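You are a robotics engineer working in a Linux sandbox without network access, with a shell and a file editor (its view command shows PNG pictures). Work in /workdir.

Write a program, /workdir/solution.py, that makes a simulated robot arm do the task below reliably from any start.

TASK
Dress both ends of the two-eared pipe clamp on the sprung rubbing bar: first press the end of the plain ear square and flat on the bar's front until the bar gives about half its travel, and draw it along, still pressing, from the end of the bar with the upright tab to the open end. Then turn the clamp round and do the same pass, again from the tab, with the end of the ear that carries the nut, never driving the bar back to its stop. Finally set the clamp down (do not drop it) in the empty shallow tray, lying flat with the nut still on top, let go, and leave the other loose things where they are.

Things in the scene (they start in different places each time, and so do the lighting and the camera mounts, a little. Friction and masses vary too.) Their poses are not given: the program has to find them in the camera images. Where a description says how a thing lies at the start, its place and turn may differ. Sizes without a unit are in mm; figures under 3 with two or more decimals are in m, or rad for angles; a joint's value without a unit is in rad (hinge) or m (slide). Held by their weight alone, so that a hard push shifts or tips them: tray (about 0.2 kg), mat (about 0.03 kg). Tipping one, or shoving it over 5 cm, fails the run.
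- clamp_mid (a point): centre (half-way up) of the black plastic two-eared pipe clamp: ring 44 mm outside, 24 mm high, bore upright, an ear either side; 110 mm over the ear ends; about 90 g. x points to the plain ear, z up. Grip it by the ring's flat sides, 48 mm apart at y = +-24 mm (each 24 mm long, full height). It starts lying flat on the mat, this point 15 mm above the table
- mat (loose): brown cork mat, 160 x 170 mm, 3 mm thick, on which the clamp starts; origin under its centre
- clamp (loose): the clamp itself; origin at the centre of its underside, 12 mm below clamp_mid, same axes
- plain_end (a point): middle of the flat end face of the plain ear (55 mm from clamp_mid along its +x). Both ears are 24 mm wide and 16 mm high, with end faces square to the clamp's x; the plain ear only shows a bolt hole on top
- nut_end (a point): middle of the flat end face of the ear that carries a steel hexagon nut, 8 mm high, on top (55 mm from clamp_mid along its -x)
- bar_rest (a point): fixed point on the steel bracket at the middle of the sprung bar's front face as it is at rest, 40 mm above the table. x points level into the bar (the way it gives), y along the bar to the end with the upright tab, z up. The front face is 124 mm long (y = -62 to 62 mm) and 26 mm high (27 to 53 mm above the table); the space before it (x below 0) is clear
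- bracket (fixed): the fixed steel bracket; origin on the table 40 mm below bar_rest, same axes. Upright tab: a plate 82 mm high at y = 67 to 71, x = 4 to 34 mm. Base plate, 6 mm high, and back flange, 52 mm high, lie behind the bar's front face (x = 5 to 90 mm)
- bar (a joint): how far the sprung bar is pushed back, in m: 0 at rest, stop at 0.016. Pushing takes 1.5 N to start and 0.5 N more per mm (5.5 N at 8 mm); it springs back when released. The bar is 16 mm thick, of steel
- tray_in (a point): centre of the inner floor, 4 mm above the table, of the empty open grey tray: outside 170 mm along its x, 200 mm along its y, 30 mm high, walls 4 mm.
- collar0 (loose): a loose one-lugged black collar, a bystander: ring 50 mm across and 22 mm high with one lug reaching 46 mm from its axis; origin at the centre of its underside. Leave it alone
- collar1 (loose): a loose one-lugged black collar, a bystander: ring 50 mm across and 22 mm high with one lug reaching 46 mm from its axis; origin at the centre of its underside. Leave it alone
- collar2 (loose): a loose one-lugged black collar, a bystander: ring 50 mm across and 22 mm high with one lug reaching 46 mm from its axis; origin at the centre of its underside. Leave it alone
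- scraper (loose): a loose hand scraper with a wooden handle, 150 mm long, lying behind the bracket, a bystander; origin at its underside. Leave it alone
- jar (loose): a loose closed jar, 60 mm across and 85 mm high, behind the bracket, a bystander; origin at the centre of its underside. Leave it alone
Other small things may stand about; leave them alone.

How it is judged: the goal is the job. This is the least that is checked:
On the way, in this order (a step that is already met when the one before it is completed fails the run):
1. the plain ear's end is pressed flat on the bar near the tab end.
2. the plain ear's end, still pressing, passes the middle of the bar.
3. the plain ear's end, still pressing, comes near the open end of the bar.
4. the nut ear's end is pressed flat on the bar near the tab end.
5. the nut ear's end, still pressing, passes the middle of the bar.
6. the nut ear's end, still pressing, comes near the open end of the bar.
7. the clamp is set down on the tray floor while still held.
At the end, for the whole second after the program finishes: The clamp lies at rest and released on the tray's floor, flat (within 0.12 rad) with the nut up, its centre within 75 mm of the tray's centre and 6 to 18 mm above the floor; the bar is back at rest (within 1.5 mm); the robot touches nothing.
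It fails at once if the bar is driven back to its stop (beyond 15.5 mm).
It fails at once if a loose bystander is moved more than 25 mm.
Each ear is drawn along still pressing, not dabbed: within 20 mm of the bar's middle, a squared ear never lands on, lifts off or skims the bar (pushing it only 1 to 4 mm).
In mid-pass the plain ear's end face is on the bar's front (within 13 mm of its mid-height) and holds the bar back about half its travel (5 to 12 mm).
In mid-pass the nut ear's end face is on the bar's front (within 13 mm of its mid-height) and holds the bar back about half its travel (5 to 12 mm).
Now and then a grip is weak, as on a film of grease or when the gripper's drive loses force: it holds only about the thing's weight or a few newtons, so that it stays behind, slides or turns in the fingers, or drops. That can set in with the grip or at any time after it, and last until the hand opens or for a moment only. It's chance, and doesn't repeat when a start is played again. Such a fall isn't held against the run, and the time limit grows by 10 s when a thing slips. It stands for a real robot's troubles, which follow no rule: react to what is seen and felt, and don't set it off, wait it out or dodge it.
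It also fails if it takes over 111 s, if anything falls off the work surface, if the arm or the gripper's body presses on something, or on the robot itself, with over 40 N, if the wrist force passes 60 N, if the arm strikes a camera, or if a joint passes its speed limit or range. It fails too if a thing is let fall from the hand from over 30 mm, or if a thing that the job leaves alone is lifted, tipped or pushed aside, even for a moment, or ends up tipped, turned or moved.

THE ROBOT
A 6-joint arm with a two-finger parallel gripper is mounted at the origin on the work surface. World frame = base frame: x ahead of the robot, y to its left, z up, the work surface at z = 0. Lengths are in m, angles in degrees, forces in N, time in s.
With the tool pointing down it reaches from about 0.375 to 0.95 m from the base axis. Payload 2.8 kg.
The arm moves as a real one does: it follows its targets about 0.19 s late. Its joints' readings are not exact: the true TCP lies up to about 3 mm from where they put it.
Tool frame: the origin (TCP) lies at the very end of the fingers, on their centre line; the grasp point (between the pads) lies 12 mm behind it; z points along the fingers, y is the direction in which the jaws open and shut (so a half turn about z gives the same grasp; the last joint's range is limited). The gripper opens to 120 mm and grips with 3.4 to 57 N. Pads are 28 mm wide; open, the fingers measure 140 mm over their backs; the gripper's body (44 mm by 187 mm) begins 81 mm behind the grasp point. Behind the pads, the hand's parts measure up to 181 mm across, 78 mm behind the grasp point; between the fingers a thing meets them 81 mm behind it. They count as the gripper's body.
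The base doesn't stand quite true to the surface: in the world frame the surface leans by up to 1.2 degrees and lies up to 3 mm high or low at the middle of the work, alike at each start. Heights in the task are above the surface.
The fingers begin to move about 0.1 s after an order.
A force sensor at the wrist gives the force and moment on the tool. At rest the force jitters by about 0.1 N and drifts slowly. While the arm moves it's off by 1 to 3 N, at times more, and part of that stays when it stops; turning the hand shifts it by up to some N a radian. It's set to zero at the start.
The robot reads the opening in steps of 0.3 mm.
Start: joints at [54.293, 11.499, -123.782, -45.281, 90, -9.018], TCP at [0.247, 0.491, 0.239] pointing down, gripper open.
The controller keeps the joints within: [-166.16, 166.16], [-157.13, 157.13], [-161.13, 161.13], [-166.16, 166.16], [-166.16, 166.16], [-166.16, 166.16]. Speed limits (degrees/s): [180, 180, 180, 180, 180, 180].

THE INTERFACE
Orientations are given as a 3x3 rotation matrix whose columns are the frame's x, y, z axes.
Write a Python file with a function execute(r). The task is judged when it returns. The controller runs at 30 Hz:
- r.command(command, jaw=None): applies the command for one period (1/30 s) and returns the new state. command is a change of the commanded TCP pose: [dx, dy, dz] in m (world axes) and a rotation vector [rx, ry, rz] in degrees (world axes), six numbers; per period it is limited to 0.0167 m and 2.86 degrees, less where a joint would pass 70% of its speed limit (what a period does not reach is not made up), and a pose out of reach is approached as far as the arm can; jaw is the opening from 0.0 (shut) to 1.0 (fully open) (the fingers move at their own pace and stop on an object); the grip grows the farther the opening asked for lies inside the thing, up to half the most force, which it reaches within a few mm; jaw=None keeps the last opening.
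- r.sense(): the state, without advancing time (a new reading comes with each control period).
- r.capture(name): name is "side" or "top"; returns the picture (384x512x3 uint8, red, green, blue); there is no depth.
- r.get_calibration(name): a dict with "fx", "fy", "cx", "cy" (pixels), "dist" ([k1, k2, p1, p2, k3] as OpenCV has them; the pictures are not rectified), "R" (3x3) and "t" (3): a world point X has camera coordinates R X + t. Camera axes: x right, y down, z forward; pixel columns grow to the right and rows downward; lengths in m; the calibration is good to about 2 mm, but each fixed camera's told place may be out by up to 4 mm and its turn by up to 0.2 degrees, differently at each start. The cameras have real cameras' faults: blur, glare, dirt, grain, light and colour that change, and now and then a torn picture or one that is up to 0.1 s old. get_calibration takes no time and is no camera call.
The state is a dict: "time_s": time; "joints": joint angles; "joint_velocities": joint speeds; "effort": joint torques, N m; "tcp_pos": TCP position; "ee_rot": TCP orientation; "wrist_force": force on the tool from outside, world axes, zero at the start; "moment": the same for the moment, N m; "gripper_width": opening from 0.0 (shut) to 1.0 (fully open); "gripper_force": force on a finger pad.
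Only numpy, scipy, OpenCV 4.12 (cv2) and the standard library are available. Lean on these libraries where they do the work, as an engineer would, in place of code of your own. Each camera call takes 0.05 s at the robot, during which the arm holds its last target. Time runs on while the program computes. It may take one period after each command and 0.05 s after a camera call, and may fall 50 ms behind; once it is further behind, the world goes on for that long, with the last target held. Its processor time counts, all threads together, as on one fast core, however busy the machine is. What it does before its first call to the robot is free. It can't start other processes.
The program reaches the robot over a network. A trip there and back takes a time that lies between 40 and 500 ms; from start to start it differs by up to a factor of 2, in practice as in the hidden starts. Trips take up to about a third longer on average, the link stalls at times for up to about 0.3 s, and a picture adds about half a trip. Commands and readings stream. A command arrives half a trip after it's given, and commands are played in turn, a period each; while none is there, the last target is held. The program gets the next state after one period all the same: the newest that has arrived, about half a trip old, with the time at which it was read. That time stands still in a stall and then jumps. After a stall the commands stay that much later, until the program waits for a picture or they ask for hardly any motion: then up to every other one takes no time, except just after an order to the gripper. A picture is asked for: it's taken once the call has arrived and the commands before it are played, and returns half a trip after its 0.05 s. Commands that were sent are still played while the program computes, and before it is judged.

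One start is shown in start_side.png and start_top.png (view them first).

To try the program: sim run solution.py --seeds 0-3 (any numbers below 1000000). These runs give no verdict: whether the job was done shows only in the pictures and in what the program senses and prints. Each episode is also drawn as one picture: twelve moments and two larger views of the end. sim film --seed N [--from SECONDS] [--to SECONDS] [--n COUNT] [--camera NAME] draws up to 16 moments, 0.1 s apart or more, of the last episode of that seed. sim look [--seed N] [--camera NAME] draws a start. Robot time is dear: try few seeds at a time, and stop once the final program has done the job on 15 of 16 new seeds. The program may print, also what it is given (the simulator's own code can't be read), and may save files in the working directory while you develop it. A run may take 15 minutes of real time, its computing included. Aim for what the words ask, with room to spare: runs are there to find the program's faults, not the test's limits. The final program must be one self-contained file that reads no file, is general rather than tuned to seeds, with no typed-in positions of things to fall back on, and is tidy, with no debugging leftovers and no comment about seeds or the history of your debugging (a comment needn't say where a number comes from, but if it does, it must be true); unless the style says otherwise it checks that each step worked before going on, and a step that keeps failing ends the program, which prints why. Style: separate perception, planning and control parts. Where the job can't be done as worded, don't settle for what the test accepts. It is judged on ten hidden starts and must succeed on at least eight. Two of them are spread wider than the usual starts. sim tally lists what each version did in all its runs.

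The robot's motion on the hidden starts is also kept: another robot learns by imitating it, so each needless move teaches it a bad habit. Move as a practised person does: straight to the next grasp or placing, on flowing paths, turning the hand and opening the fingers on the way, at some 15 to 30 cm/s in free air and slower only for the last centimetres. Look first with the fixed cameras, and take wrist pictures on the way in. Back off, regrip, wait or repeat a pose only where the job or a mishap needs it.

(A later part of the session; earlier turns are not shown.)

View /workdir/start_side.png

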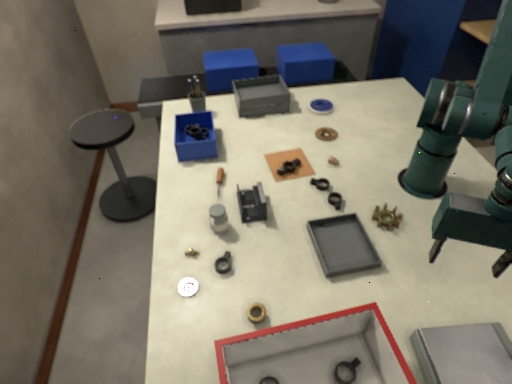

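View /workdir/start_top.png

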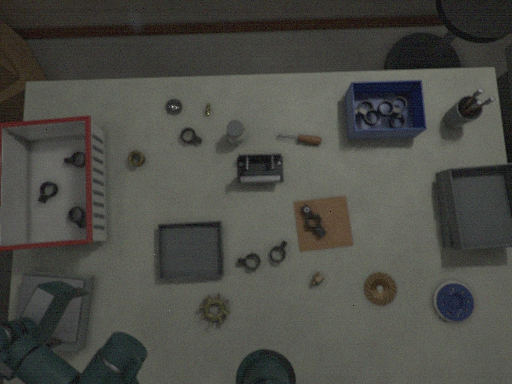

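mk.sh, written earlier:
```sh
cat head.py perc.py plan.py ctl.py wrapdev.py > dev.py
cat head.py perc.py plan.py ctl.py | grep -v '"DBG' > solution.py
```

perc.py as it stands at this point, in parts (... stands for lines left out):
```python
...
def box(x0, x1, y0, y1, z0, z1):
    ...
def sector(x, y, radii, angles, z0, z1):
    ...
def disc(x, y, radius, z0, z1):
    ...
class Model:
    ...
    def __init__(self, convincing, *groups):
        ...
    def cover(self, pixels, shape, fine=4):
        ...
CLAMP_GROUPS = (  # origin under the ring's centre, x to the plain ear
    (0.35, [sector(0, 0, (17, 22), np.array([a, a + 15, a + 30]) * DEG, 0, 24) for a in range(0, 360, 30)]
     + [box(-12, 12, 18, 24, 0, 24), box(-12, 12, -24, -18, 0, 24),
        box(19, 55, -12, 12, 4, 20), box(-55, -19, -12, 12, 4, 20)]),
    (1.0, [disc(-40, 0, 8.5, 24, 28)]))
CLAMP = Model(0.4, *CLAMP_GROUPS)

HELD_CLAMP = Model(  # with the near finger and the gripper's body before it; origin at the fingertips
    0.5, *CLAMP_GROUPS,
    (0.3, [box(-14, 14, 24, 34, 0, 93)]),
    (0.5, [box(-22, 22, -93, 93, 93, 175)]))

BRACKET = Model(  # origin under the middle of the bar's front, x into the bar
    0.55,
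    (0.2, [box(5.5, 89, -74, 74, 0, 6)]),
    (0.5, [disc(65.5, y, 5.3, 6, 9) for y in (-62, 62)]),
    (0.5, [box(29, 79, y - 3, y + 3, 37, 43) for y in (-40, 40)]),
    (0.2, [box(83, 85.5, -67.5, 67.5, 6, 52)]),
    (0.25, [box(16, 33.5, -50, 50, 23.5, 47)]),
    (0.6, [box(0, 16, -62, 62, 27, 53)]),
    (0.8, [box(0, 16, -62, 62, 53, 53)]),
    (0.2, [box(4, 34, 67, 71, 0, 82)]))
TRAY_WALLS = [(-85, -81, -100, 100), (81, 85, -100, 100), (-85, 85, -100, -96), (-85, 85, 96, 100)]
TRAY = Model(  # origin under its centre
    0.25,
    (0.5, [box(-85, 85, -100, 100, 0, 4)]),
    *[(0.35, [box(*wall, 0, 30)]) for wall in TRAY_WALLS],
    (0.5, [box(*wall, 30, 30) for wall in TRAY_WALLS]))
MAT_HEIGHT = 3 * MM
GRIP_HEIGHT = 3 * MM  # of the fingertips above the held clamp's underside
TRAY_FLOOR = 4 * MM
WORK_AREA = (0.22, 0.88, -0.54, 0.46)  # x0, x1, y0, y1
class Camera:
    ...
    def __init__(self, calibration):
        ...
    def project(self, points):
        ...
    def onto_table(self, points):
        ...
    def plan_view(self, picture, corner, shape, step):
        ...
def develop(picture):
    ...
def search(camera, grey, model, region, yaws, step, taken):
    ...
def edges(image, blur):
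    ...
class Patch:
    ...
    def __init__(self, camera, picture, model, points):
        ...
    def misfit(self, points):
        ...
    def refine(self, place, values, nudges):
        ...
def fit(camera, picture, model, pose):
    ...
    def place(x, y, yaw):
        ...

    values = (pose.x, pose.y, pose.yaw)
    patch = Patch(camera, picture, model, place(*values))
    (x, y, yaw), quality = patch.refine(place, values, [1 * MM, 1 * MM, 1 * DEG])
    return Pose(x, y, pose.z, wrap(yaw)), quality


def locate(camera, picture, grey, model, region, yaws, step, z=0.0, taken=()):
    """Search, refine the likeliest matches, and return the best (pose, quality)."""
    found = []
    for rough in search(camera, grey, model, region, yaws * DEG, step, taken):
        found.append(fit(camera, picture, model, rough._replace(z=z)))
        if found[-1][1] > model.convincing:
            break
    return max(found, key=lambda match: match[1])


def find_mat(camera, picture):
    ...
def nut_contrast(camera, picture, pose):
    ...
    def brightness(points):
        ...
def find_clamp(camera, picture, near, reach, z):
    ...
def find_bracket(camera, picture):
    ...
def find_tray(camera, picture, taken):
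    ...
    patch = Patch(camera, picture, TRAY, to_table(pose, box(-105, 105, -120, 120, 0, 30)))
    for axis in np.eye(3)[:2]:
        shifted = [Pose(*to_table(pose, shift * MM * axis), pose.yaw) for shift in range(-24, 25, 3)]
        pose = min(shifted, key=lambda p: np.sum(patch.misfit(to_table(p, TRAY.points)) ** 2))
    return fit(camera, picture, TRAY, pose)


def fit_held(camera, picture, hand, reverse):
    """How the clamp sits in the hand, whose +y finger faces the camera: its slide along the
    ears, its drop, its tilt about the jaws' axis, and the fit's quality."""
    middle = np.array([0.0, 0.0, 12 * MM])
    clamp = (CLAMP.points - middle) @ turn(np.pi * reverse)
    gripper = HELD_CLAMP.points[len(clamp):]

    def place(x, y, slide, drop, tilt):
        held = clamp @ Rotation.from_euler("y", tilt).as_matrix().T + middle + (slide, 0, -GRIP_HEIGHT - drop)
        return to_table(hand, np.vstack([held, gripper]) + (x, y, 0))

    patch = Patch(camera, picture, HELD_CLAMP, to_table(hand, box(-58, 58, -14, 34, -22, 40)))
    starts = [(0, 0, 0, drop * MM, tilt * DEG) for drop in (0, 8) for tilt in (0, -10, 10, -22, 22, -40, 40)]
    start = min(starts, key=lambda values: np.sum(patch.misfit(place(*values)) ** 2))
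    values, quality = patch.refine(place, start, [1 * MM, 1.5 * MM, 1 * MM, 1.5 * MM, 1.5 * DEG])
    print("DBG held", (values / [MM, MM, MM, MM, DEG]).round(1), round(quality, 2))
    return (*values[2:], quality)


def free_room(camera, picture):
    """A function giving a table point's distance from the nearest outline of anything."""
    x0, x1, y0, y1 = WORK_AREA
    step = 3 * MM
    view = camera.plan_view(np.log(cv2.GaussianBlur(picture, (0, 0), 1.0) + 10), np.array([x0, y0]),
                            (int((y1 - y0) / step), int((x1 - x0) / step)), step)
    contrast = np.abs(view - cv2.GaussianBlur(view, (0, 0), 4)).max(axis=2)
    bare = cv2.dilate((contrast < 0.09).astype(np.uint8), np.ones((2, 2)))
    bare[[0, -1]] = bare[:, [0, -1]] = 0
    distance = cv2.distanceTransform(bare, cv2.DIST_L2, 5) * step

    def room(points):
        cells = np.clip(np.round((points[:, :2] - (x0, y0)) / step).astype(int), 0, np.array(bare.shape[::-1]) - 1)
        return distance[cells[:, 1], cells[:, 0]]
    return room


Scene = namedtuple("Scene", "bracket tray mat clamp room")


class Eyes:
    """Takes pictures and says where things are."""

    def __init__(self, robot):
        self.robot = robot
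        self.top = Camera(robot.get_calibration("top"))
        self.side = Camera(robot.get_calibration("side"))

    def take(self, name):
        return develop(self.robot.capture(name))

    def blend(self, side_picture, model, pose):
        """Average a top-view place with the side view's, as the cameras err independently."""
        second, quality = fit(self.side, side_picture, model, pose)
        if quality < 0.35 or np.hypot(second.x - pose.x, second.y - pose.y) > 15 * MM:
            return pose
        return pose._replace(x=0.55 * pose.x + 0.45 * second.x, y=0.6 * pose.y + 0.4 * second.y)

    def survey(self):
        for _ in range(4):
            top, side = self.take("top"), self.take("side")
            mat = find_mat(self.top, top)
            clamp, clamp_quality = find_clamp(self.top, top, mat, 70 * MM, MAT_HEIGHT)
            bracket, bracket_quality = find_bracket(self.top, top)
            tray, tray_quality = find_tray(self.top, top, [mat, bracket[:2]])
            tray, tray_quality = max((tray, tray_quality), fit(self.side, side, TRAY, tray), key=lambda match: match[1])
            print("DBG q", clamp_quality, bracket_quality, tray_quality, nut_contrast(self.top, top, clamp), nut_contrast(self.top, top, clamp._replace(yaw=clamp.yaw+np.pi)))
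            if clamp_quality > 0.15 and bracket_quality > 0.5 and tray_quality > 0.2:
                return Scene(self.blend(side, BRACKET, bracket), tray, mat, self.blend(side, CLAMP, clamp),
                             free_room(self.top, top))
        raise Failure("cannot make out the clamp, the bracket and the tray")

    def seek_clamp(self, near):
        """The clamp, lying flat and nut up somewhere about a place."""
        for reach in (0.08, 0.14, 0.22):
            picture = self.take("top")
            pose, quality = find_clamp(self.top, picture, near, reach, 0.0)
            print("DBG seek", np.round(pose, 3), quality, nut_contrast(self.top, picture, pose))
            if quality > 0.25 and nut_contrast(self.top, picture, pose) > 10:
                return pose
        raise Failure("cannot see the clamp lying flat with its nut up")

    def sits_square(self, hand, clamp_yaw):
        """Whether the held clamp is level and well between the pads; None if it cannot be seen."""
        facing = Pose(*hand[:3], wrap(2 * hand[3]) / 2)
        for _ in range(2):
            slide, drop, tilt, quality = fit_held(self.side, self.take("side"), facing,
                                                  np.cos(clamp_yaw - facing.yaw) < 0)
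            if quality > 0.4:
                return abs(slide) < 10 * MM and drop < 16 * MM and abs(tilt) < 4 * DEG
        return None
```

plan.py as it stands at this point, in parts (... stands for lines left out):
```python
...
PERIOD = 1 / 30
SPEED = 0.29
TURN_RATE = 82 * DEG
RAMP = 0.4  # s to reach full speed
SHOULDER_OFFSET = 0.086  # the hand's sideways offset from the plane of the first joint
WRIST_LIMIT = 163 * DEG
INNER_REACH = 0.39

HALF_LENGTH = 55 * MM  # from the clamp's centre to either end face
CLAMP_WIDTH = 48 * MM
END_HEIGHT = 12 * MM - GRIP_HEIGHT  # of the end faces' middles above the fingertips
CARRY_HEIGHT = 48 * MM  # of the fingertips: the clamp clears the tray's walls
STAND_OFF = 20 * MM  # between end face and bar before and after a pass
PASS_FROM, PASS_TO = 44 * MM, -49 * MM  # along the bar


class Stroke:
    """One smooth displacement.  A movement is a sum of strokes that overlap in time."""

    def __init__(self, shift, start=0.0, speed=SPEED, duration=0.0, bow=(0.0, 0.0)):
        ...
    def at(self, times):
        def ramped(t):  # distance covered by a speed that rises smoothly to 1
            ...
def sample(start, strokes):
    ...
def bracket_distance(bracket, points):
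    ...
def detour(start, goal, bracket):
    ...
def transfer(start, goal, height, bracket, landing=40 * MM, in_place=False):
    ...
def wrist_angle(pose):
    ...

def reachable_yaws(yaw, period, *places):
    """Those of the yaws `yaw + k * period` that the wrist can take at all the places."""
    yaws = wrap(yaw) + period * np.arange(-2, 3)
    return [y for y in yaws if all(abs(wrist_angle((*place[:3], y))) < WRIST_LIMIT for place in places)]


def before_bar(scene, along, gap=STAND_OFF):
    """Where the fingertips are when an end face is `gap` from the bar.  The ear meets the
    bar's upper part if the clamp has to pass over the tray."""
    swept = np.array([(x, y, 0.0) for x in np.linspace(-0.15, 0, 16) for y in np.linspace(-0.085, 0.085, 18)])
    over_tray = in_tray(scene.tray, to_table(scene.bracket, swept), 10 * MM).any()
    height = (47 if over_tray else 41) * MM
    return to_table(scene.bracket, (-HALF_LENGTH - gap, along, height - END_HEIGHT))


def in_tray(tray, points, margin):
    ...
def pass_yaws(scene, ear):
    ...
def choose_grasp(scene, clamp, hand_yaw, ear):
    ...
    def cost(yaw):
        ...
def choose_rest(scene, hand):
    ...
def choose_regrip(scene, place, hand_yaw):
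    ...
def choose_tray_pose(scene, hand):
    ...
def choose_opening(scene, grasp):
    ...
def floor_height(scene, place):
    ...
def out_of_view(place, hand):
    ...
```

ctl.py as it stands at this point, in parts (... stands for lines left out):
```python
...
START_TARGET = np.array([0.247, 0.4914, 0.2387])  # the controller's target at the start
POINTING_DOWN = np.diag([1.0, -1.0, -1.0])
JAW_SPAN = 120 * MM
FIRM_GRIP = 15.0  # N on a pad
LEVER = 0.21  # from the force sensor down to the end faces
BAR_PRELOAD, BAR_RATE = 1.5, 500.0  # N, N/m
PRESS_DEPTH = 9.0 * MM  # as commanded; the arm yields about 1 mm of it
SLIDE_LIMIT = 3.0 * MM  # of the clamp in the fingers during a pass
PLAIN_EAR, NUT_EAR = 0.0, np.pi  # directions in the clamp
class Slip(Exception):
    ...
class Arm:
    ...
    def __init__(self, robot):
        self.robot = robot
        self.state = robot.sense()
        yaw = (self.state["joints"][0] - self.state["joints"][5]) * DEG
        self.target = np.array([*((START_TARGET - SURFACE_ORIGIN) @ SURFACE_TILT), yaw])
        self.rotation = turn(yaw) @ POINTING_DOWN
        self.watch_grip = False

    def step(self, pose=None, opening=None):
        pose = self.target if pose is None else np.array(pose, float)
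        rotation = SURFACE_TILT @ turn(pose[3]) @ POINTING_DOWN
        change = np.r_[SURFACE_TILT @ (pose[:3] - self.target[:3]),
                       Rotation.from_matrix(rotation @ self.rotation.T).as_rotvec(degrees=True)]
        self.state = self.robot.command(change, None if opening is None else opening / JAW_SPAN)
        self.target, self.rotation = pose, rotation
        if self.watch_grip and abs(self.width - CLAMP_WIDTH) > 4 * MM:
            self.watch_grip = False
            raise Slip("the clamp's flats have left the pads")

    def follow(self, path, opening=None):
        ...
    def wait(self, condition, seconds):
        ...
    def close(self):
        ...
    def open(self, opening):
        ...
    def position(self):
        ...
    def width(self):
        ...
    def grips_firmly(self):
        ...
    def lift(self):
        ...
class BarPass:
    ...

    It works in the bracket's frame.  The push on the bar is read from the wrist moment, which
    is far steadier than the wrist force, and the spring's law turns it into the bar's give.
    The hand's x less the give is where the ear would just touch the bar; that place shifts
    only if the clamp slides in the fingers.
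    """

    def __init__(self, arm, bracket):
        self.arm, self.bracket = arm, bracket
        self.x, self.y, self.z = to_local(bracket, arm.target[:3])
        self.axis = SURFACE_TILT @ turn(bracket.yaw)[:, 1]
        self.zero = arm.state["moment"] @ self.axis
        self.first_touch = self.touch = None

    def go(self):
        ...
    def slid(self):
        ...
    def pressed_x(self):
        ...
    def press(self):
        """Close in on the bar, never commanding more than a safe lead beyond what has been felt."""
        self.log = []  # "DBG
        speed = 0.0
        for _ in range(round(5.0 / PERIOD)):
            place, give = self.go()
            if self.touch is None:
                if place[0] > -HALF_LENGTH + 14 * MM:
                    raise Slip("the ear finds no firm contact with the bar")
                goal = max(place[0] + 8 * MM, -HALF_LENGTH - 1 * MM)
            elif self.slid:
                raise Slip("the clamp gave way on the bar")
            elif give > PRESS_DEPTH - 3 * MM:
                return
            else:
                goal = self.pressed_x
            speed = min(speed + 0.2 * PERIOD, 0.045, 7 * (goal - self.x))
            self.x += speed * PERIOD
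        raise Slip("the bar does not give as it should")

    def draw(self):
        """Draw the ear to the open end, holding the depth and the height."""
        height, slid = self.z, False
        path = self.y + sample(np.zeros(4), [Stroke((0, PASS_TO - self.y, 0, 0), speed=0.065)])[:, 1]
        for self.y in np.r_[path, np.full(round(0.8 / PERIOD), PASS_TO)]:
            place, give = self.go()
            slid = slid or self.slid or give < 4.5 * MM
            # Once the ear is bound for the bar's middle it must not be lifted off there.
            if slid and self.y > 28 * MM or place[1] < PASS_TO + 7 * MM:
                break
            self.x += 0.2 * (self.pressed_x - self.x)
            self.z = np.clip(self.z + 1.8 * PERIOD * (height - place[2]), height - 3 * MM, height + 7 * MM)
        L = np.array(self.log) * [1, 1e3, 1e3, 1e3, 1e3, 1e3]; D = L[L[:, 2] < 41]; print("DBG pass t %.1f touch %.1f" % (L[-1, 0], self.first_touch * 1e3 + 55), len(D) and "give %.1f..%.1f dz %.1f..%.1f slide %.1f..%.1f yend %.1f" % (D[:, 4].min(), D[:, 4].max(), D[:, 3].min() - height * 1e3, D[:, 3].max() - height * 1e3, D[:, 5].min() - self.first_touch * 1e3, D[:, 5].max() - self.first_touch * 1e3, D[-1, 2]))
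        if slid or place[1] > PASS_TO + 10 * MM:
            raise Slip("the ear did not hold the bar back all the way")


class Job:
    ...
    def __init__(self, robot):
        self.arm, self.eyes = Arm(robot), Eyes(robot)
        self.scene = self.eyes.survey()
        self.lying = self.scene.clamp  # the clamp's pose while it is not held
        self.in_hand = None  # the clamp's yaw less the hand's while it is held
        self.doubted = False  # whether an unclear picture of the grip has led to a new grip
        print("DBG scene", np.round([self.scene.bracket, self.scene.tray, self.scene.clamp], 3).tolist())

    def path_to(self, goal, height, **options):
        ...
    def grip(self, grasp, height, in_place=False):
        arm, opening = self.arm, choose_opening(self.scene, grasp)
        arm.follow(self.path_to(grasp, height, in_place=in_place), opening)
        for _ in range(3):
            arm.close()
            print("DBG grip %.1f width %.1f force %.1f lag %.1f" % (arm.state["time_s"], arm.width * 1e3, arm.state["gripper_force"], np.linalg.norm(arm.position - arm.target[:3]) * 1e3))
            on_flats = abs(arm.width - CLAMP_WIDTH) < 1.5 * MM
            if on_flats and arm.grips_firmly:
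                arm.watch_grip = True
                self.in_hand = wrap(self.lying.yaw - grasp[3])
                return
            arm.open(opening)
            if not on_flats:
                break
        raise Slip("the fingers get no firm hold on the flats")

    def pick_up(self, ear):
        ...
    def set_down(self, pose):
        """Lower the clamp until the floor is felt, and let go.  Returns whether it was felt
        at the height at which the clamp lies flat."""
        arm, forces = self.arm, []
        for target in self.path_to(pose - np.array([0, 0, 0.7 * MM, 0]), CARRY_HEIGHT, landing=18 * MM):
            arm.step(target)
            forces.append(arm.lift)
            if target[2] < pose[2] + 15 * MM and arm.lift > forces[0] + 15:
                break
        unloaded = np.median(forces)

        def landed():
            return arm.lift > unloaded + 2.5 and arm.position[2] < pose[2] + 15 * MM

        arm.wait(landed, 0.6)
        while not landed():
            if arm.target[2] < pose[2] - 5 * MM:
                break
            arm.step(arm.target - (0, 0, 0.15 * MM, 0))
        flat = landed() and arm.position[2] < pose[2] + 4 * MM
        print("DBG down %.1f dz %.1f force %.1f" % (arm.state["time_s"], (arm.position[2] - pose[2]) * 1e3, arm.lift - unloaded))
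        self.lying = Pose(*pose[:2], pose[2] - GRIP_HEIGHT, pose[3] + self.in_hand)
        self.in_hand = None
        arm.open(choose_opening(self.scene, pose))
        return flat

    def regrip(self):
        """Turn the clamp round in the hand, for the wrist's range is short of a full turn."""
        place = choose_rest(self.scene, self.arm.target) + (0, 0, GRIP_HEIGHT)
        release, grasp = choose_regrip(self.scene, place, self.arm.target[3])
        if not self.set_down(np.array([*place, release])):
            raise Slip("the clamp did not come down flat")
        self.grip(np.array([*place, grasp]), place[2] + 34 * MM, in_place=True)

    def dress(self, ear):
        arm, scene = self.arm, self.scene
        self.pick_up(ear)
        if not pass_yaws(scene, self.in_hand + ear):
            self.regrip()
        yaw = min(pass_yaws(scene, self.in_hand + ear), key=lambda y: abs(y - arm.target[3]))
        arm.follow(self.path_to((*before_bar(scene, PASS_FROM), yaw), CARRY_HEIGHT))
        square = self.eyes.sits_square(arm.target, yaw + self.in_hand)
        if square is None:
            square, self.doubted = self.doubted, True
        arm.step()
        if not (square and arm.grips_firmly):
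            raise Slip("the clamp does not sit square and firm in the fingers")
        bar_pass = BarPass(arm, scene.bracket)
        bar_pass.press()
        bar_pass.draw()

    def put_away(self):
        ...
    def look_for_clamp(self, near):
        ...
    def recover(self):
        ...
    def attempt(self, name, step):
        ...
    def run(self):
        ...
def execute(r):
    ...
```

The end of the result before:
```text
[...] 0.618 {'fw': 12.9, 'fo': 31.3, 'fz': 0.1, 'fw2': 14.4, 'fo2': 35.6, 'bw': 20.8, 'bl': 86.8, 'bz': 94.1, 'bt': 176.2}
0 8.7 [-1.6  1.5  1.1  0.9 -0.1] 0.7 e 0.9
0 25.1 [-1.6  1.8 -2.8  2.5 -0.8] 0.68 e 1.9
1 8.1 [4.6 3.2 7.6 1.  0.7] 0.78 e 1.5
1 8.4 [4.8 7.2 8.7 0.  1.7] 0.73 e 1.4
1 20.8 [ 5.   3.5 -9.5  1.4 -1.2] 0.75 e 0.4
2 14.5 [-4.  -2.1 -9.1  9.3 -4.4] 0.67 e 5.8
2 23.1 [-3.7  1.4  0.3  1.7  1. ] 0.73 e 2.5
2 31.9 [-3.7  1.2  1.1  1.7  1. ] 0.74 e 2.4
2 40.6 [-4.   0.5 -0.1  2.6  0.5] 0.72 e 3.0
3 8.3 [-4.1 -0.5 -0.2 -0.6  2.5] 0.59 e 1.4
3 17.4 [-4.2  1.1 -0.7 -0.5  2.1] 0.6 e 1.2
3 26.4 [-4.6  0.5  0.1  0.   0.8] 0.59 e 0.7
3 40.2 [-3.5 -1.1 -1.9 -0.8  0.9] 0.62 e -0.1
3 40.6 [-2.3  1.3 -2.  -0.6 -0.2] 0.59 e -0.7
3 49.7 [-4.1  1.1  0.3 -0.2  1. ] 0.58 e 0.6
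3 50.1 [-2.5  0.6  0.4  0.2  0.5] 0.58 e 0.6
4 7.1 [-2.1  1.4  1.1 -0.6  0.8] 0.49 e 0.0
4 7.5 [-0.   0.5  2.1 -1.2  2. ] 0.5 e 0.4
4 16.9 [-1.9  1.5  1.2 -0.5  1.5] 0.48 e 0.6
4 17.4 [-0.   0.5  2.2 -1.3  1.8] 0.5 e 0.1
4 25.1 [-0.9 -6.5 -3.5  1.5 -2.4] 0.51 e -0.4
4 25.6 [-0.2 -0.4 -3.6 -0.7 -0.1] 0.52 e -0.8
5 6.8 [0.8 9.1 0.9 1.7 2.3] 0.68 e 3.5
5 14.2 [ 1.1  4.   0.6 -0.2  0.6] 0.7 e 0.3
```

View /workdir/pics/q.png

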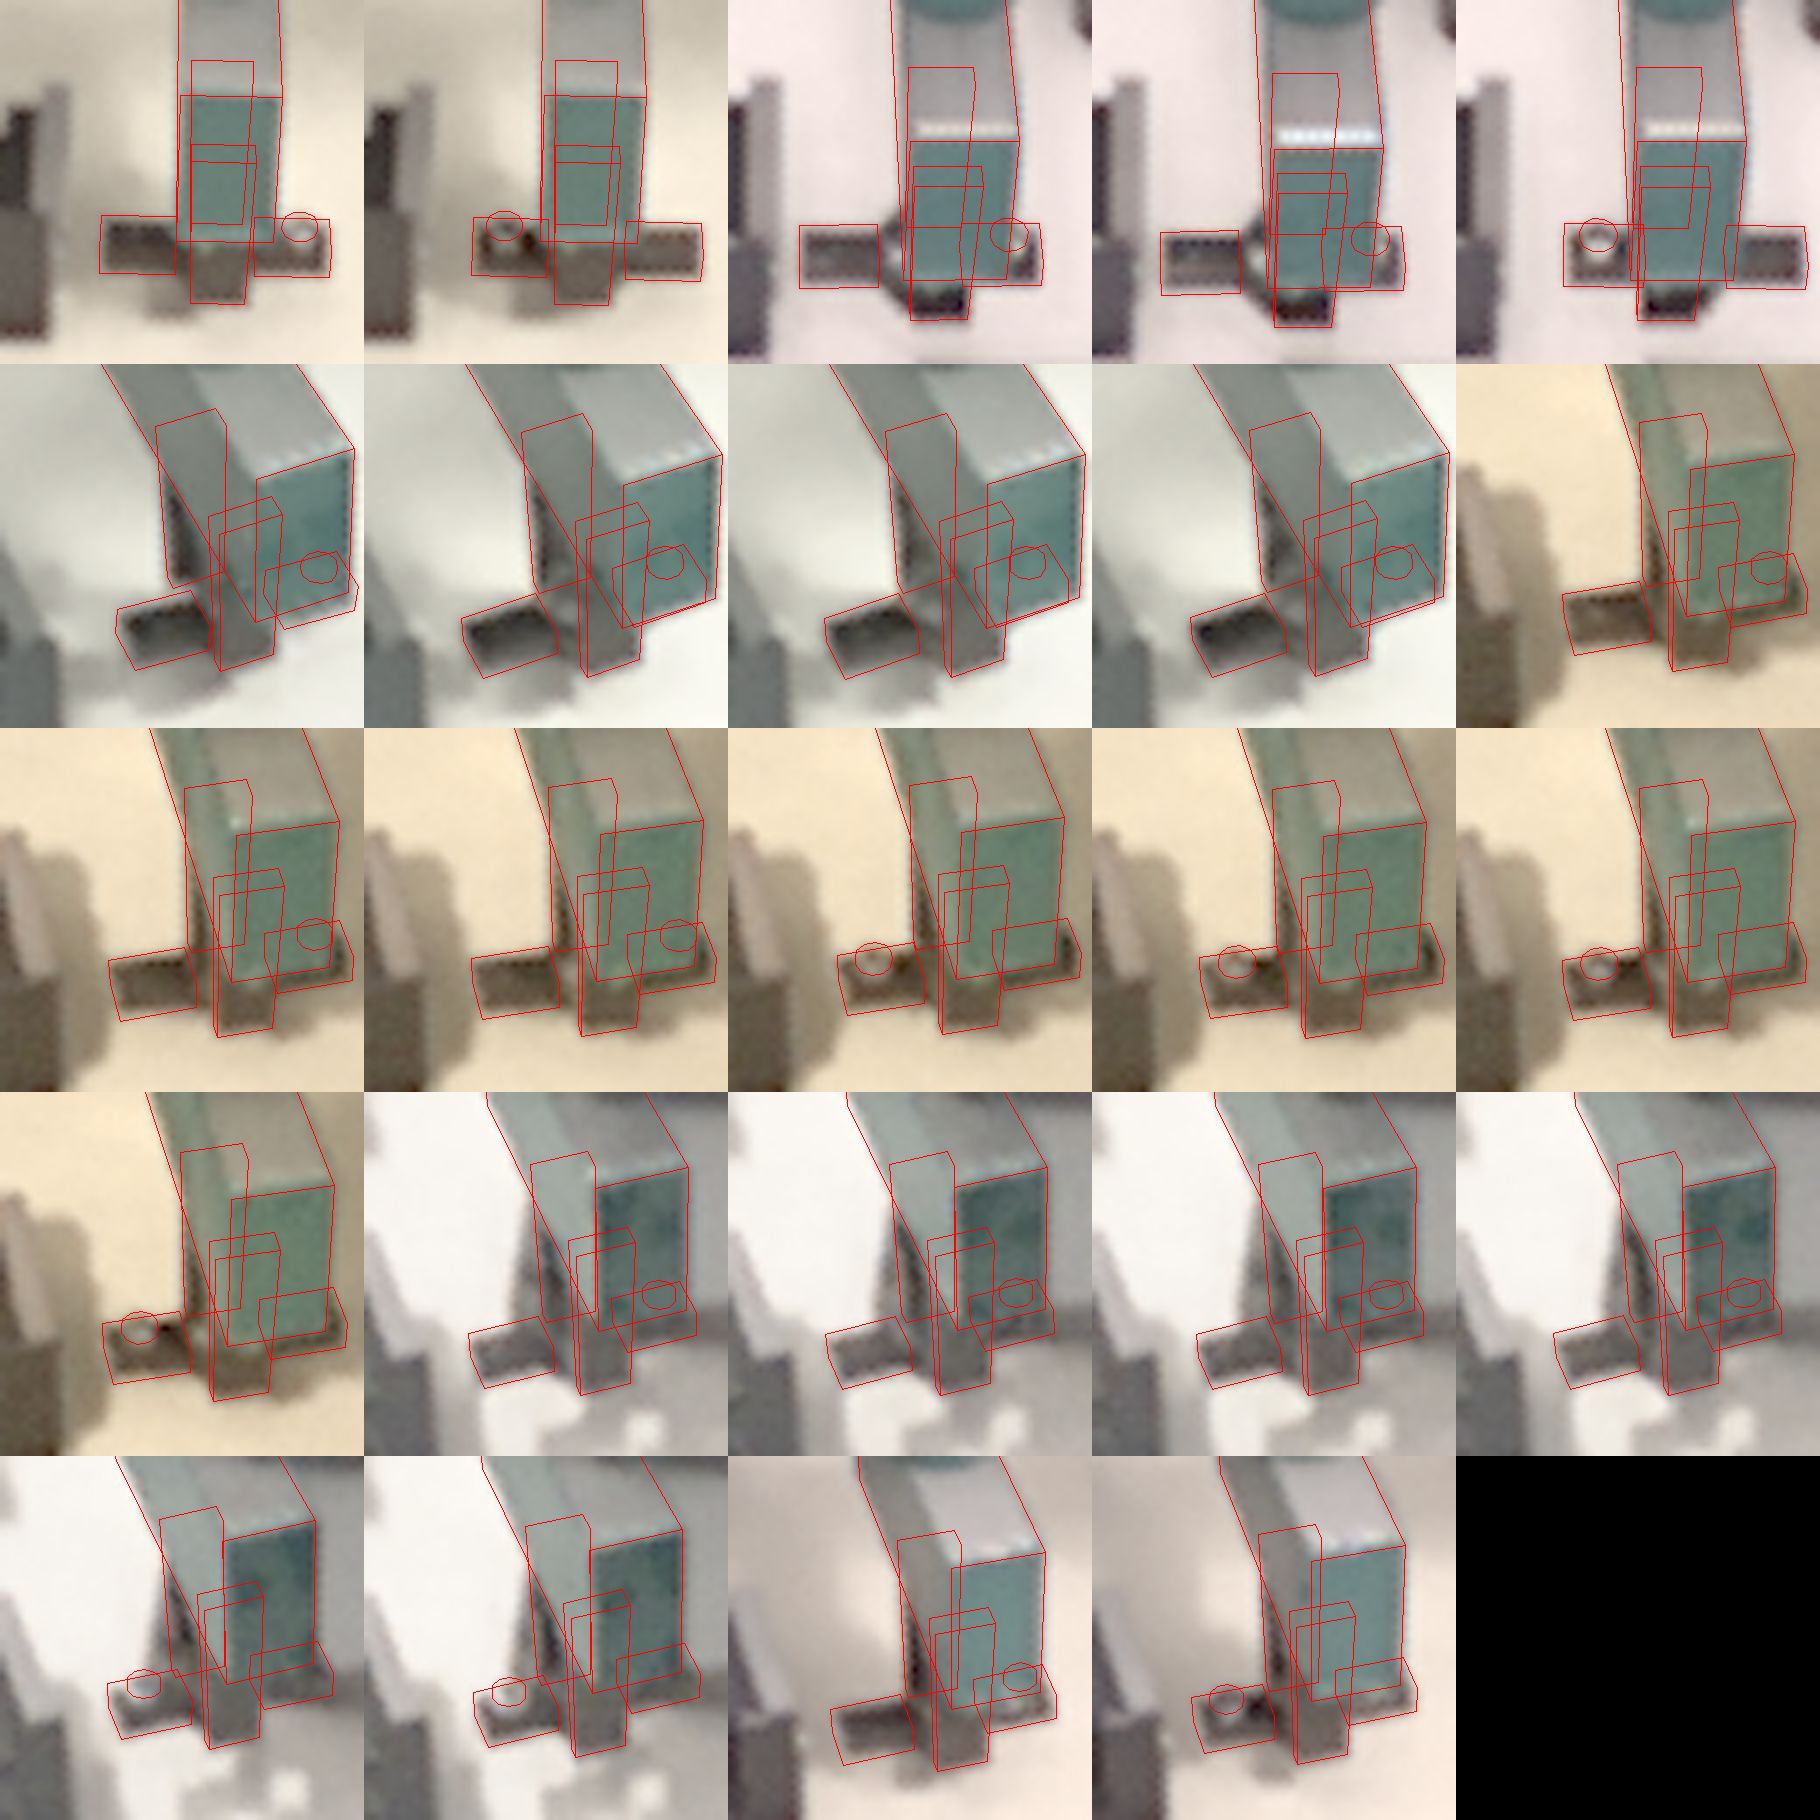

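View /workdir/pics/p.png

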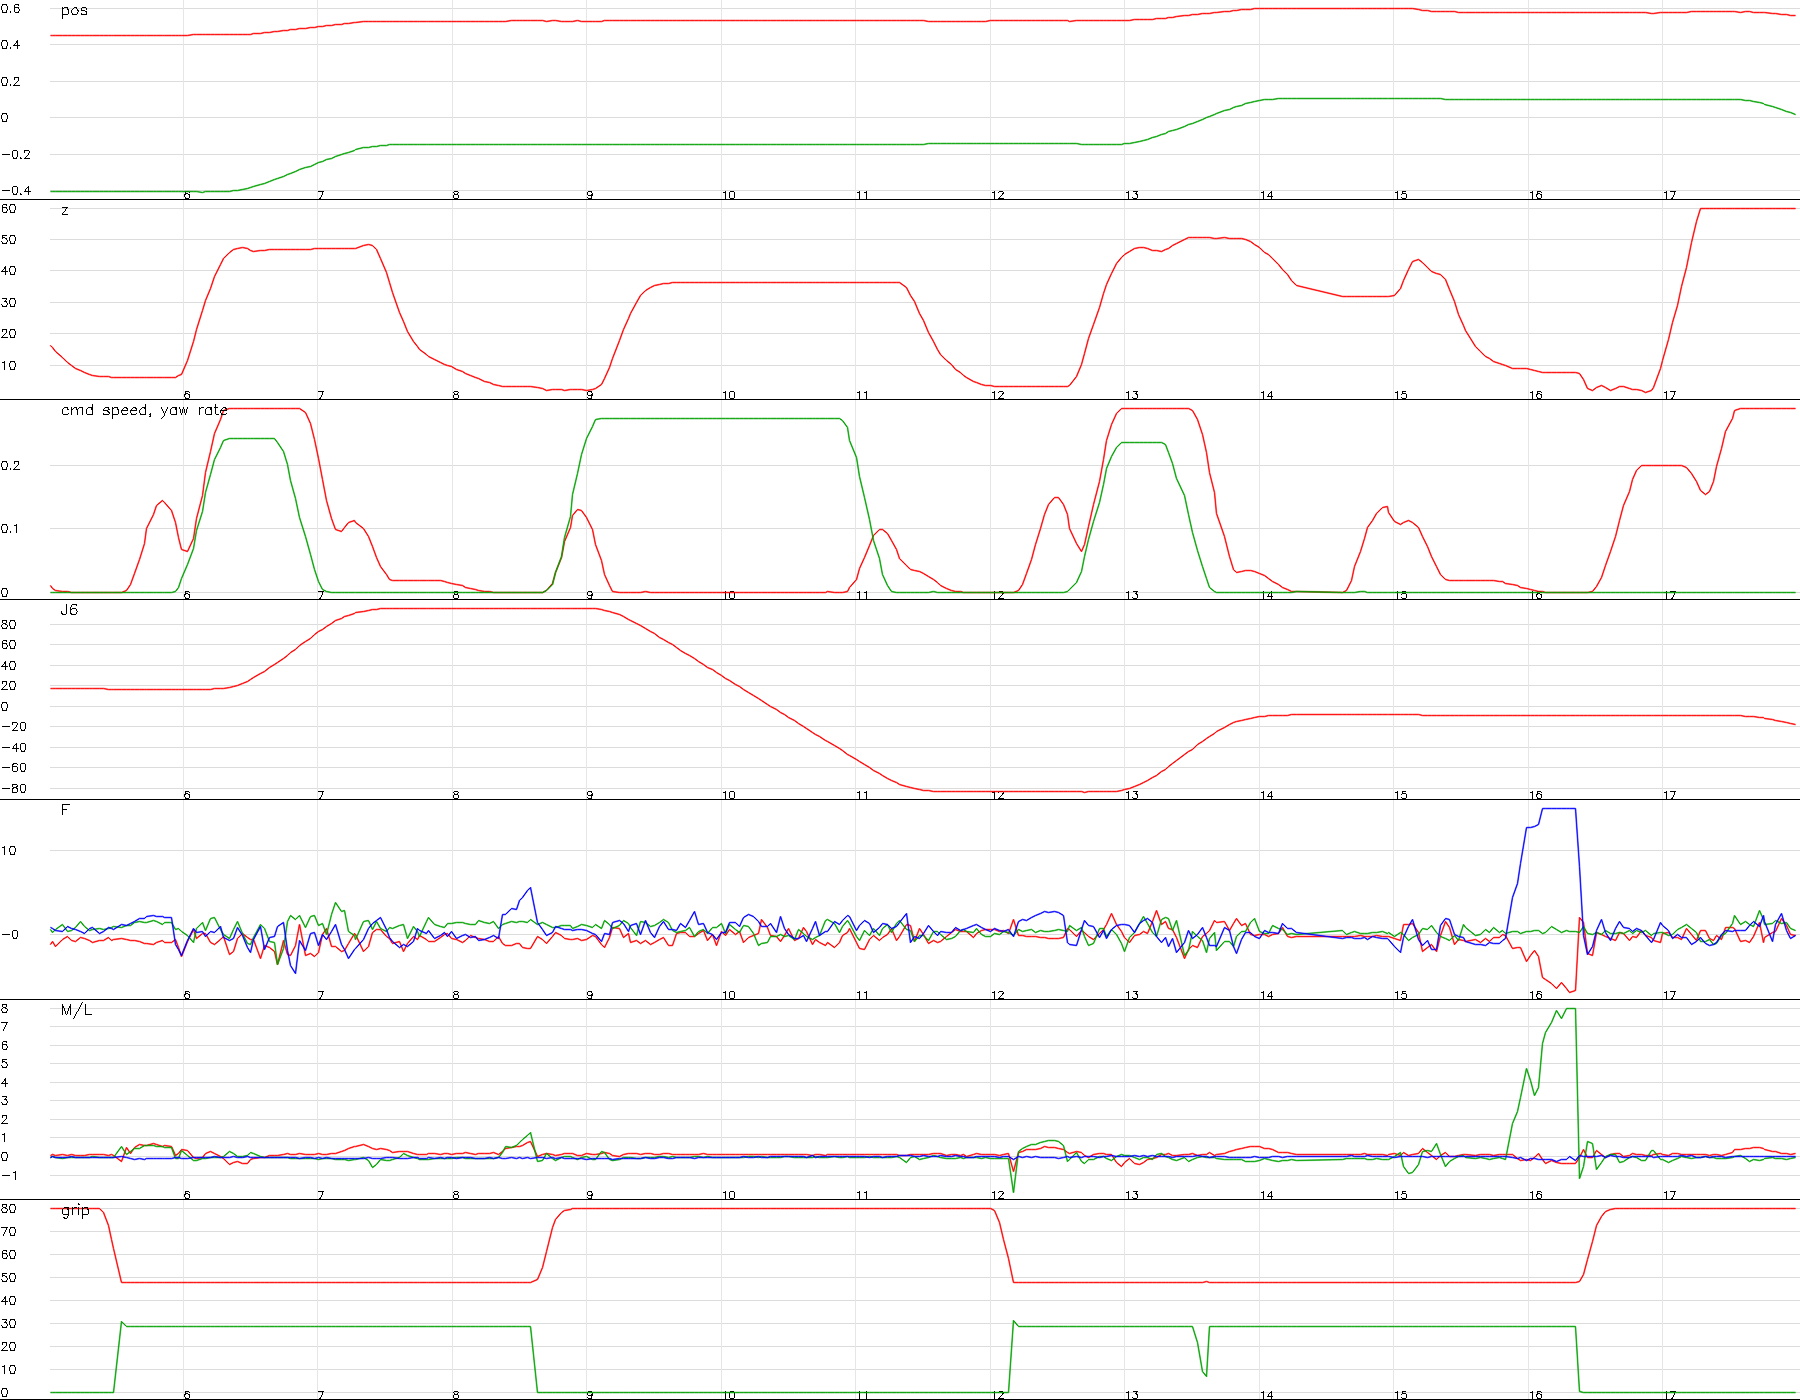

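```bash
cd /workdir; python3 - <<'E'
s=open('perc.py').read()
a=s.index('HELD_CLAMP = Model');b=s.index('BRACKET = Model')
s=s[:a]+'''HELD_CLAMP = Model(  # between the fingers, as seen from the hand's +y side; origin at the fingertips
    0.5,
    (0.3, [np.vstack([box(-13, 13, -31.3, -24, 0, 0), box(-14.5, 14.5, -35.5, -24, 94, 94)])]),
    *CLAMP_GROUPS,
    (0.3, [np.vstack([box(-13, 13, 24, 31.3, 0, 0), box(-14.5, 14.5, 24, 35.5, 94, 94)])]),
    (0.3, [np.vstack([box(-13, 13, 31.3, 31.3, 0, 0), box(-14.5, 14.5, 35.5, 35.5, 94, 94)])]),
    (0.5, [box(-21, 21, -87, 87, 94, 176)]),
    (0.5, [box(-21, 21, 87, 87, 94, 176)]))

'''+s[b:]
a=s.index('def fit_held');b=s.index('def free_room')
s=s[:a]+'''def fit_held(camera, picture, hand, reverse):
    """Fit the hand and the clamp in it: the hand's x and y offsets from where it is said to
    be, the clamp's slide along the hand's x, its drop and its tilt; and the fit's quality."""
    middle = np.array([0.0, 0.0, 12 * MM])
    clamp = (CLAMP.points - middle) @ turn(np.pi * reverse)
    first = HELD_CLAMP.cuts[0]

    def place(x, y, slide, drop, tilt):
        points = HELD_CLAMP.points.copy()
        points[first:first + len(clamp)] = (Rotation.from_euler("y", tilt).apply(clamp) + middle
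                                            + (slide, 0, -GRIP_HEIGHT - drop))
        return to_table(hand, points + (x, y, 0))

    around = np.vstack([box(-58, 58, -14, 14, -12, 25), box(-14, 14, -34, 34, -5, 45)])
    patch = Patch(camera, picture, HELD_CLAMP, to_table(hand, around))
    values = np.zeros(5)
    offsets = [(x * MM, y * MM, 0, 0, 0) for x in (-4, 0, 4) for y in (-4, 0, 4, 8)]
    seats = [(0, 0, slide * MM, drop * MM, tilt * DEG)
             for slide, drop in ((0, 0), (-7, 0), (7, 0), (0, 8)) for tilt in (0, -12, 12, -28, 28)]
    for options in (offsets, seats):
        values = min(values + options, key=lambda v: np.sum(patch.misfit(place(*v)) ** 2))
    values, quality = patch.refine(place, values, [1 * MM, 1.5 * MM, 1 * MM, 1.5 * MM, 1.5 * DEG])
    print("DBG held", (values / [MM, MM, MM, MM, DEG]).round(1), round(quality, 2))
    return values, quality


'''+s[b:]
a=s.index('Scene = named')
s=s[:a]+'''Scene = namedtuple("Scene", "bracket tray mat clamp room")
# How the clamp sits in the hand, and how far the hand is off its mark before the bar.
Seat = namedtuple("Seat", "slide drop tilt off_x off_y")


class Eyes:
    """Takes pictures and says where things are."""

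    def __init__(self, robot):
        self.robot = robot
        self.top = Camera(robot.get_calibration("top"))
        self.side = Camera(robot.get_calibration("side"))
        self.side_bias = None  # the side camera's idea of the bracket's place, in the bracket's frame

    def take(self, name):
        return develop(self.robot.capture(name))

    def blend(self, side_picture, model, pose):
        """Average a top-view place with the side view's, as the cameras err independently.
        Also returns the side view's own place, or None if it is unclear."""
        second, quality = fit(self.side, side_picture, model, pose)
        if quality < 0.3 or np.hypot(second.x - pose.x, second.y - pose.y) > 16 * MM:
            return pose, None
        return pose._replace(x=0.5 * (pose.x + second.x), y=0.6 * pose.y + 0.4 * second.y), second

    def survey(self):
        for _ in range(4):
            top, side = self.take("top"), self.take("side")
            mat = find_mat(self.top, top)
            clamp, clamp_quality = find_clamp(self.top, top, mat, 70 * MM, MAT_HEIGHT)
            bracket, bracket_quality = find_bracket(self.top, top)
            tray, tray_quality = find_tray(self.top, top, [mat, bracket[:2]])
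            tray, tray_quality = max((tray, tray_quality), fit(self.side, side, TRAY, tray), key=quality_of)
            print("DBG q", np.round([clamp_quality, bracket_quality, tray_quality, nut_contrast(self.top, top, clamp), nut_contrast(self.top, top, clamp._replace(yaw=clamp.yaw+np.pi))], 2))
            if clamp_quality > 0.15 and bracket_quality > 0.55 and tray_quality > 0.2:
                bracket, from_side = self.blend(side, BRACKET, bracket)
                if from_side is not None:
                    self.side_bias = to_local(bracket, from_side[:3])[:2]
                return Scene(bracket, tray, mat, self.blend(side, CLAMP, clamp)[0], free_room(self.top, top))
        raise Failure("cannot make out the clamp, the bracket and the tray")

    def seek_clamp(self, near):
        """The clamp, lying flat and nut up somewhere about a place."""
        for reach in (0.08, 0.14, 0.22):
            picture = self.take("top")
            pose, quality = find_clamp(self.top, picture, near, reach, 0.0)
            print("DBG seek", np.round(pose, 3), quality, nut_contrast(self.top, picture, pose))
            if quality > 0.2 and nut_contrast(self.top, picture, pose) > 10:
                return pose
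        raise Failure("cannot see the clamp lying flat with its nut up")

    def seat(self, hand, nut_first):
        """The clamp's seat in the hand, which stands before the bar and faces it; None if unclear."""
        for _ in range(2):
            values, quality = fit_held(self.side, self.take("side"), hand, nut_first)
            if quality > 0.4:
                off = (0.0, 0.0) if self.side_bias is None else np.clip(values[:2] - self.side_bias, -7 * MM, 7 * MM)
                return Seat(*values[2:], *off)
        return None


'''
s=s.replace("key=lambda match: match[1]","key=quality_of").replace("def locate(",'''def quality_of(match):
    return match[1]


def locate(''')
open('perc.py','w').write(s)

s=open('plan.py').read()
s=s.replace("44 * MM, -49","45 * MM, -49").replace("else 41)","else 43)")
s=s.replace("def before_bar(scene, along, gap=STAND_OFF)","def before_bar(scene, along)").replace("is `gap` from the bar.  The ear meets the\n    bar's","stands off the bar.  The ear meets the\n    bar's").replace("-HALF_LENGTH - gap","-HALF_LENGTH - STAND_OFF")
open('plan.py','w').write(s)

s=open('ctl.py').read()
s=s.replace('''        self.watch_grip = False

    def step''','''        self.watch_grip = False
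        self.faltered = False  # whether the pads' force has dipped since the grip was taken

    def step''')
s=s.replace('''        if self.watch_grip and abs''','''        self.faltered = self.watch_grip and (self.faltered or not self.grips_firmly)
        if self.watch_grip and abs''')
s=s.replace('''    def __init__(self, arm, bracket):
        self.arm, self.bracket = arm, bracket
''','''    def __init__(self, arm, bracket, seat):
        self.arm, self.bracket = arm, bracket
        self.expected = -HALF_LENGTH - seat.slide - seat.off_x
        self.start, self.finish = PASS_FROM - seat.off_y, PASS_TO - seat.off_y
''')
s=s.replace("place[0] > -HALF_LENGTH + 14 * MM","place[0] > self.expected + 13 * MM").replace("-HALF_LENGTH - 1 * MM)","self.expected - 2 * MM)")
s=s.replace("            self.x += speed * PERIOD\n","            self.x += speed * PERIOD\n            self.y += 0.25 * (self.start - self.y)\n")
s=s.replace("(0, PASS_TO - self.y,","(0, self.finish - self.y,").replace("PERIOD), PASS_TO)]","PERIOD), self.finish)]").replace("place[1] < PASS_TO + 7","place[1] < self.finish + 7").replace("place[1] > PASS_TO + 10","place[1] > self.finish + 10").replace("slid and self.y > 28 * MM or","(slid and self.y > self.start - 18 * MM) or")
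s=s.replace("D = L[L[:, 2] < 41]","D = L[(L[:, 2] < self.start * 1e3 - 5) & (L[:, 5] != 0)]").replace('touch %.1f" % (L[-1, 0], self.first_touch * 1e3 + 55)','touch %.1f exp %.1f start %.1f" % (L[-1, 0], self.first_touch * 1e3 + 55, self.expected * 1e3 + 55, self.start * 1e3)')
a=s.index('        square = self.eyes');b=s.index('        bar_pass.press()')
s=s[:a]+'''        bar_pass = BarPass(arm, scene.bracket, self.check_seat(ear))
'''+s[b:]
s=s.replace('''    def dress(self, ear):''','''    def check_seat(self, ear):
        """See that the clamp is still level and well between the pads."""
        arm = self.arm
        arm.follow([arm.target] * 4)  # for the arm to catch up with its target
        seat = self.eyes.seat(Pose(*arm.target[:3], self.scene.bracket.yaw), ear == NUT_EAR)
        arm.step()
        if not arm.grips_firmly or (seat is None and arm.faltered):
            raise Slip("the grip is weak")
        if seat is None:
            return Seat(0.0, 0.0, 0.0, 0.0, 0.0)
        if abs(seat.slide) > 12 * MM or seat.drop > 5 * MM or abs(seat.tilt) > (3 if arm.faltered else 5) * DEG:
            raise Slip("the clamp has shifted in the fingers")
        self.off_centre = seat.slide * np.cos(ear)
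        return seat

    def dress(self, ear):''')
s=s.replace("        self.doubted = False  # whether an unclear picture of the grip has led to a new grip\n","        self.off_centre = 0.0  # the held clamp's centre from the hand's, along the clamp's x\n")
s=s.replace("self.in_hand = wrap(self.lying.yaw - grasp[3])","self.in_hand, self.off_centre = wrap(self.lying.yaw - grasp[3]), 0.0")
s=s.replace('''        self.lying = Pose(*pose[:2], pose[2] - GRIP_HEIGHT, pose[3] + self.in_hand)
''','''        yaw = pose[3] + self.in_hand
        self.lying = Pose(*to_table((*pose[:3], yaw), (self.off_centre, 0, -GRIP_HEIGHT)), yaw)
''')
s=s.replace("self.grip(np.array([*place, grasp])","self.grip(np.array([*self.lying[:2], place[2], grasp])")
open('ctl.py','w').write(s)
E
sh mk.sh; sim run dev.py --seeds 1-1; sim run dev.py --seeds 16-19
```

```text
seed 1: ran (38.59 s, 0.83 s of it while the program computed)
  peaks (forces smoothed over 0.04 s; joint_speed as a share of its limit): {'wrist_N': 7.87, 'joint_speed': 0.55}
  printed:
    DBG q [ 0.68  0.81  0.74 40.18  3.92]
    DBG scene [[0.681, 0.077, 0.0, 0.185], [0.354, 0.298, 0.0, 0.024], [0.451, -0.405, 0.003, 1.981]]
    DBG grip 5.8 width 47.8 force 28.5 lag 0.1
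    DBG down 8.7 dz 0.1 force 3.3
    DBG grip 12.6 width 47.8 force 28.5 lag 0.7
    DBG held [-3.1 -0.7 -9.1  3.1 -0.4] 0.72
    DBG pass t 19.3 touch 11.4 exp 13.8 start 41.9 give 7.8..8.9 dz -1.1..1.2 slide -0.3..0.3 yend -45.2
    DBG down 22.4 dz 0.1 force 4.0
    DBG grip 26.2 width 47.8 force 28.5 lag 0.2
    DBG held [-3.4 -1.  -0.9  1.6  1.6] 0.75
    DBG pass t 32.6 touch 2.5 exp 5.9 start 42.1 give 7.8..8.7 dz -1.1..0.9 slide -0.3..0.3 yend -45.1
    DBG down 35.9 dz 0.1 force 4.9
    Both ears dressed; the clamp lies in the tray.
    log 6
seed 1 drawn, picture: /workdir/pics/film_26_1.png
1 run
seed 16: ran (39.85 s, 0.88 s of it while the program computed)
  peaks (forces smoothed over 0.04 s; joint_speed as a share of its limit): {'wrist_N': 7.34, 'joint_speed': 0.61}
  printed:
    DBG q [ 0.28  0.79  0.56 59.5   2.12]
    DBG scene [[0.536, 0.104, 0.0, -0.059], [0.598, 0.33, 0.0, 0.112], [0.474, -0.229, 0.003, 2.797]]
    DBG grip 5.5 width 47.8 force 28.5 lag 0.2
    DBG down 8.6 dz 0.2 force 2.9
    DBG grip 12.7 width 47.8 force 28.5 lag 0.2
    DBG held [-0.3 -6.5  2.6 -0.8  2.9] 0.74
    DBG pass t 19.8 touch -0.7 exp 0.8 start 52.0 give 8.1..9.4 dz -4.2..0.4 slide 0.3..0.8 yend -35.9
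    DBG down 22.9 dz 0.2 force 3.0
    DBG grip 26.9 width 47.8 force 28.5 lag 0.3
    DBG held [-0.8 -6.   3.4  0.8 -0.3] 0.77
    DBG pass t 33.6 touch -1.3 exp 0.4 start 52.0 give 8.2..9.2 dz -4.0..0.3 slide 0.2..0.7 yend -36.6
    DBG down 36.7 dz 0.2 force 3.2
    Both ears dressed; the clamp lies in the tray.
    log 10
seed 17: ran (30.5 s, 0.72 s of it while the program computed)
  peaks (forces smoothed over 0.04 s; joint_speed as a share of its limit): {'wrist_N': 7.1, 'joint_speed': 0.6}
  printed:
    DBG q [ 0.48  0.76  0.77 52.92  0.43]
    DBG scene [[0.582, -0.001, 0.0, -0.039], [0.53, -0.288, 0.0, 0.063], [0.577, 0.342, 0.003, 2.793]]
    DBG grip 3.9 width 47.8 force 28.5 lag 0.1
    DBG held [-3.6 -6.1 -2.7  2.5  1.5] 0.65
    DBG pass t 11.4 touch 7.3 exp 9.1 start 46.7 give 8.4..10.6 dz -3.2..0.7 slide -1.0..0.3 yend -40.6
    DBG down 14.5 dz 0.2 force 2.6
    DBG grip 18.4 width 47.8 force 31.4 lag 0.6
    DBG held [-3.4 -4.4  1.   0.8  0.6] 0.64
    DBG pass t 25.0 touch 3.3 exp 5.1 start 45.0 give 8.6..10.7 dz -3.2..0.5 slide -0.9..0.4 yend -42.0
    DBG down 27.8 dz 0.2 force 3.0
    Both ears dressed; the clamp lies in the tray.
    log 8
seed 18: ran (31.62 s, 0.78 s of it while the program computed)
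  peaks (forces smoothed over 0.04 s; joint_speed as a share of its limit): {'wrist_N': 13.72, 'joint_speed': 0.49}
  printed:
    DBG q [ 0.69  0.81  0.63 40.89  3.03]
    DBG scene [[0.693, -0.065, 0.0, -0.169], [0.528, -0.404, 0.0, 0.139], [0.61, 0.264, 0.003, 1.977]]
    DBG grip 4.5 width 48.1 force 28.4 lag 0.3
    DBG held [-1.8  3.7 -4.8  3.9  1.9] 0.72
    DBG pass t 11.8 touch 6.6 exp 6.8 start 44.1 give 7.9..10.4 dz -4.4..0.5 slide -0.4..0.1 yend -44.4
    DBG down 14.8 dz 2.5 force 3.9
    DBG grip 18.7 width 47.8 force 30.0 lag 0.6
    DBG held [-1.   3.8 -1.5  2.6 -0.9] 0.74
    DBG pass t 25.6 touch 3.6 exp 2.8 start 44.0 give 8.1..10.1 dz -4.3..0.3 slide 0.4..0.6 yend -44.0
    DBG down 28.7 dz 0.1 force 2.7
    Both ears dressed; the clamp lies in the tray.
    log 9
seed 19: ran (31.86 s, 0.61 s of it while the program computed)
  peaks (forces smoothed over 0.04 s; joint_speed as a share of its limit): {'wrist_N': 6.77, 'joint_speed': 0.6}
  printed:
    DBG q [ 0.57  0.82  0.76 37.91  2.46]
    DBG scene [[0.525, 0.124, 0.0, -0.171], [0.552, -0.183, 0.0, -0.041], [0.477, 0.355, 0.003, 2.8]]
    DBG grip 4.1 width 47.8 force 28.5 lag 0.1
    DBG held [ 0.6 -2.3  1.5  0.4  2.8] 0.75
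    DBG pass t 11.8 touch -1.5 exp 0.3 start 45.6 give 8.1..9.2 dz -4.4..0.7 slide -0.0..0.7 yend -42.4
    DBG down 14.9 dz 0.2 force 3.1
    DBG grip 18.9 width 47.8 force 28.5 lag 0.5
    DBG held [ 1.4 -2.6  2.7  0.3  1.2] 0.74
    DBG pass t 25.8 touch -2.5 exp -1.7 start 46.0 give 8.1..9.3 dz -4.4..0.8 slide -0.1..0.7 yend -42.0
    DBG down 28.9 dz 0.2 force 3.7
    Both ears dressed; the clamp lies in the tray.
    log 7
seed 16 drawn, picture: /workdir/pics/film_30_16.png
seed 17 drawn, picture: /workdir/pics/film_30_17.png
seed 18 drawn, picture: /workdir/pics/film_30_18.png
seed 19 drawn, picture: /workdir/pics/film_30_19.png
4 run
```

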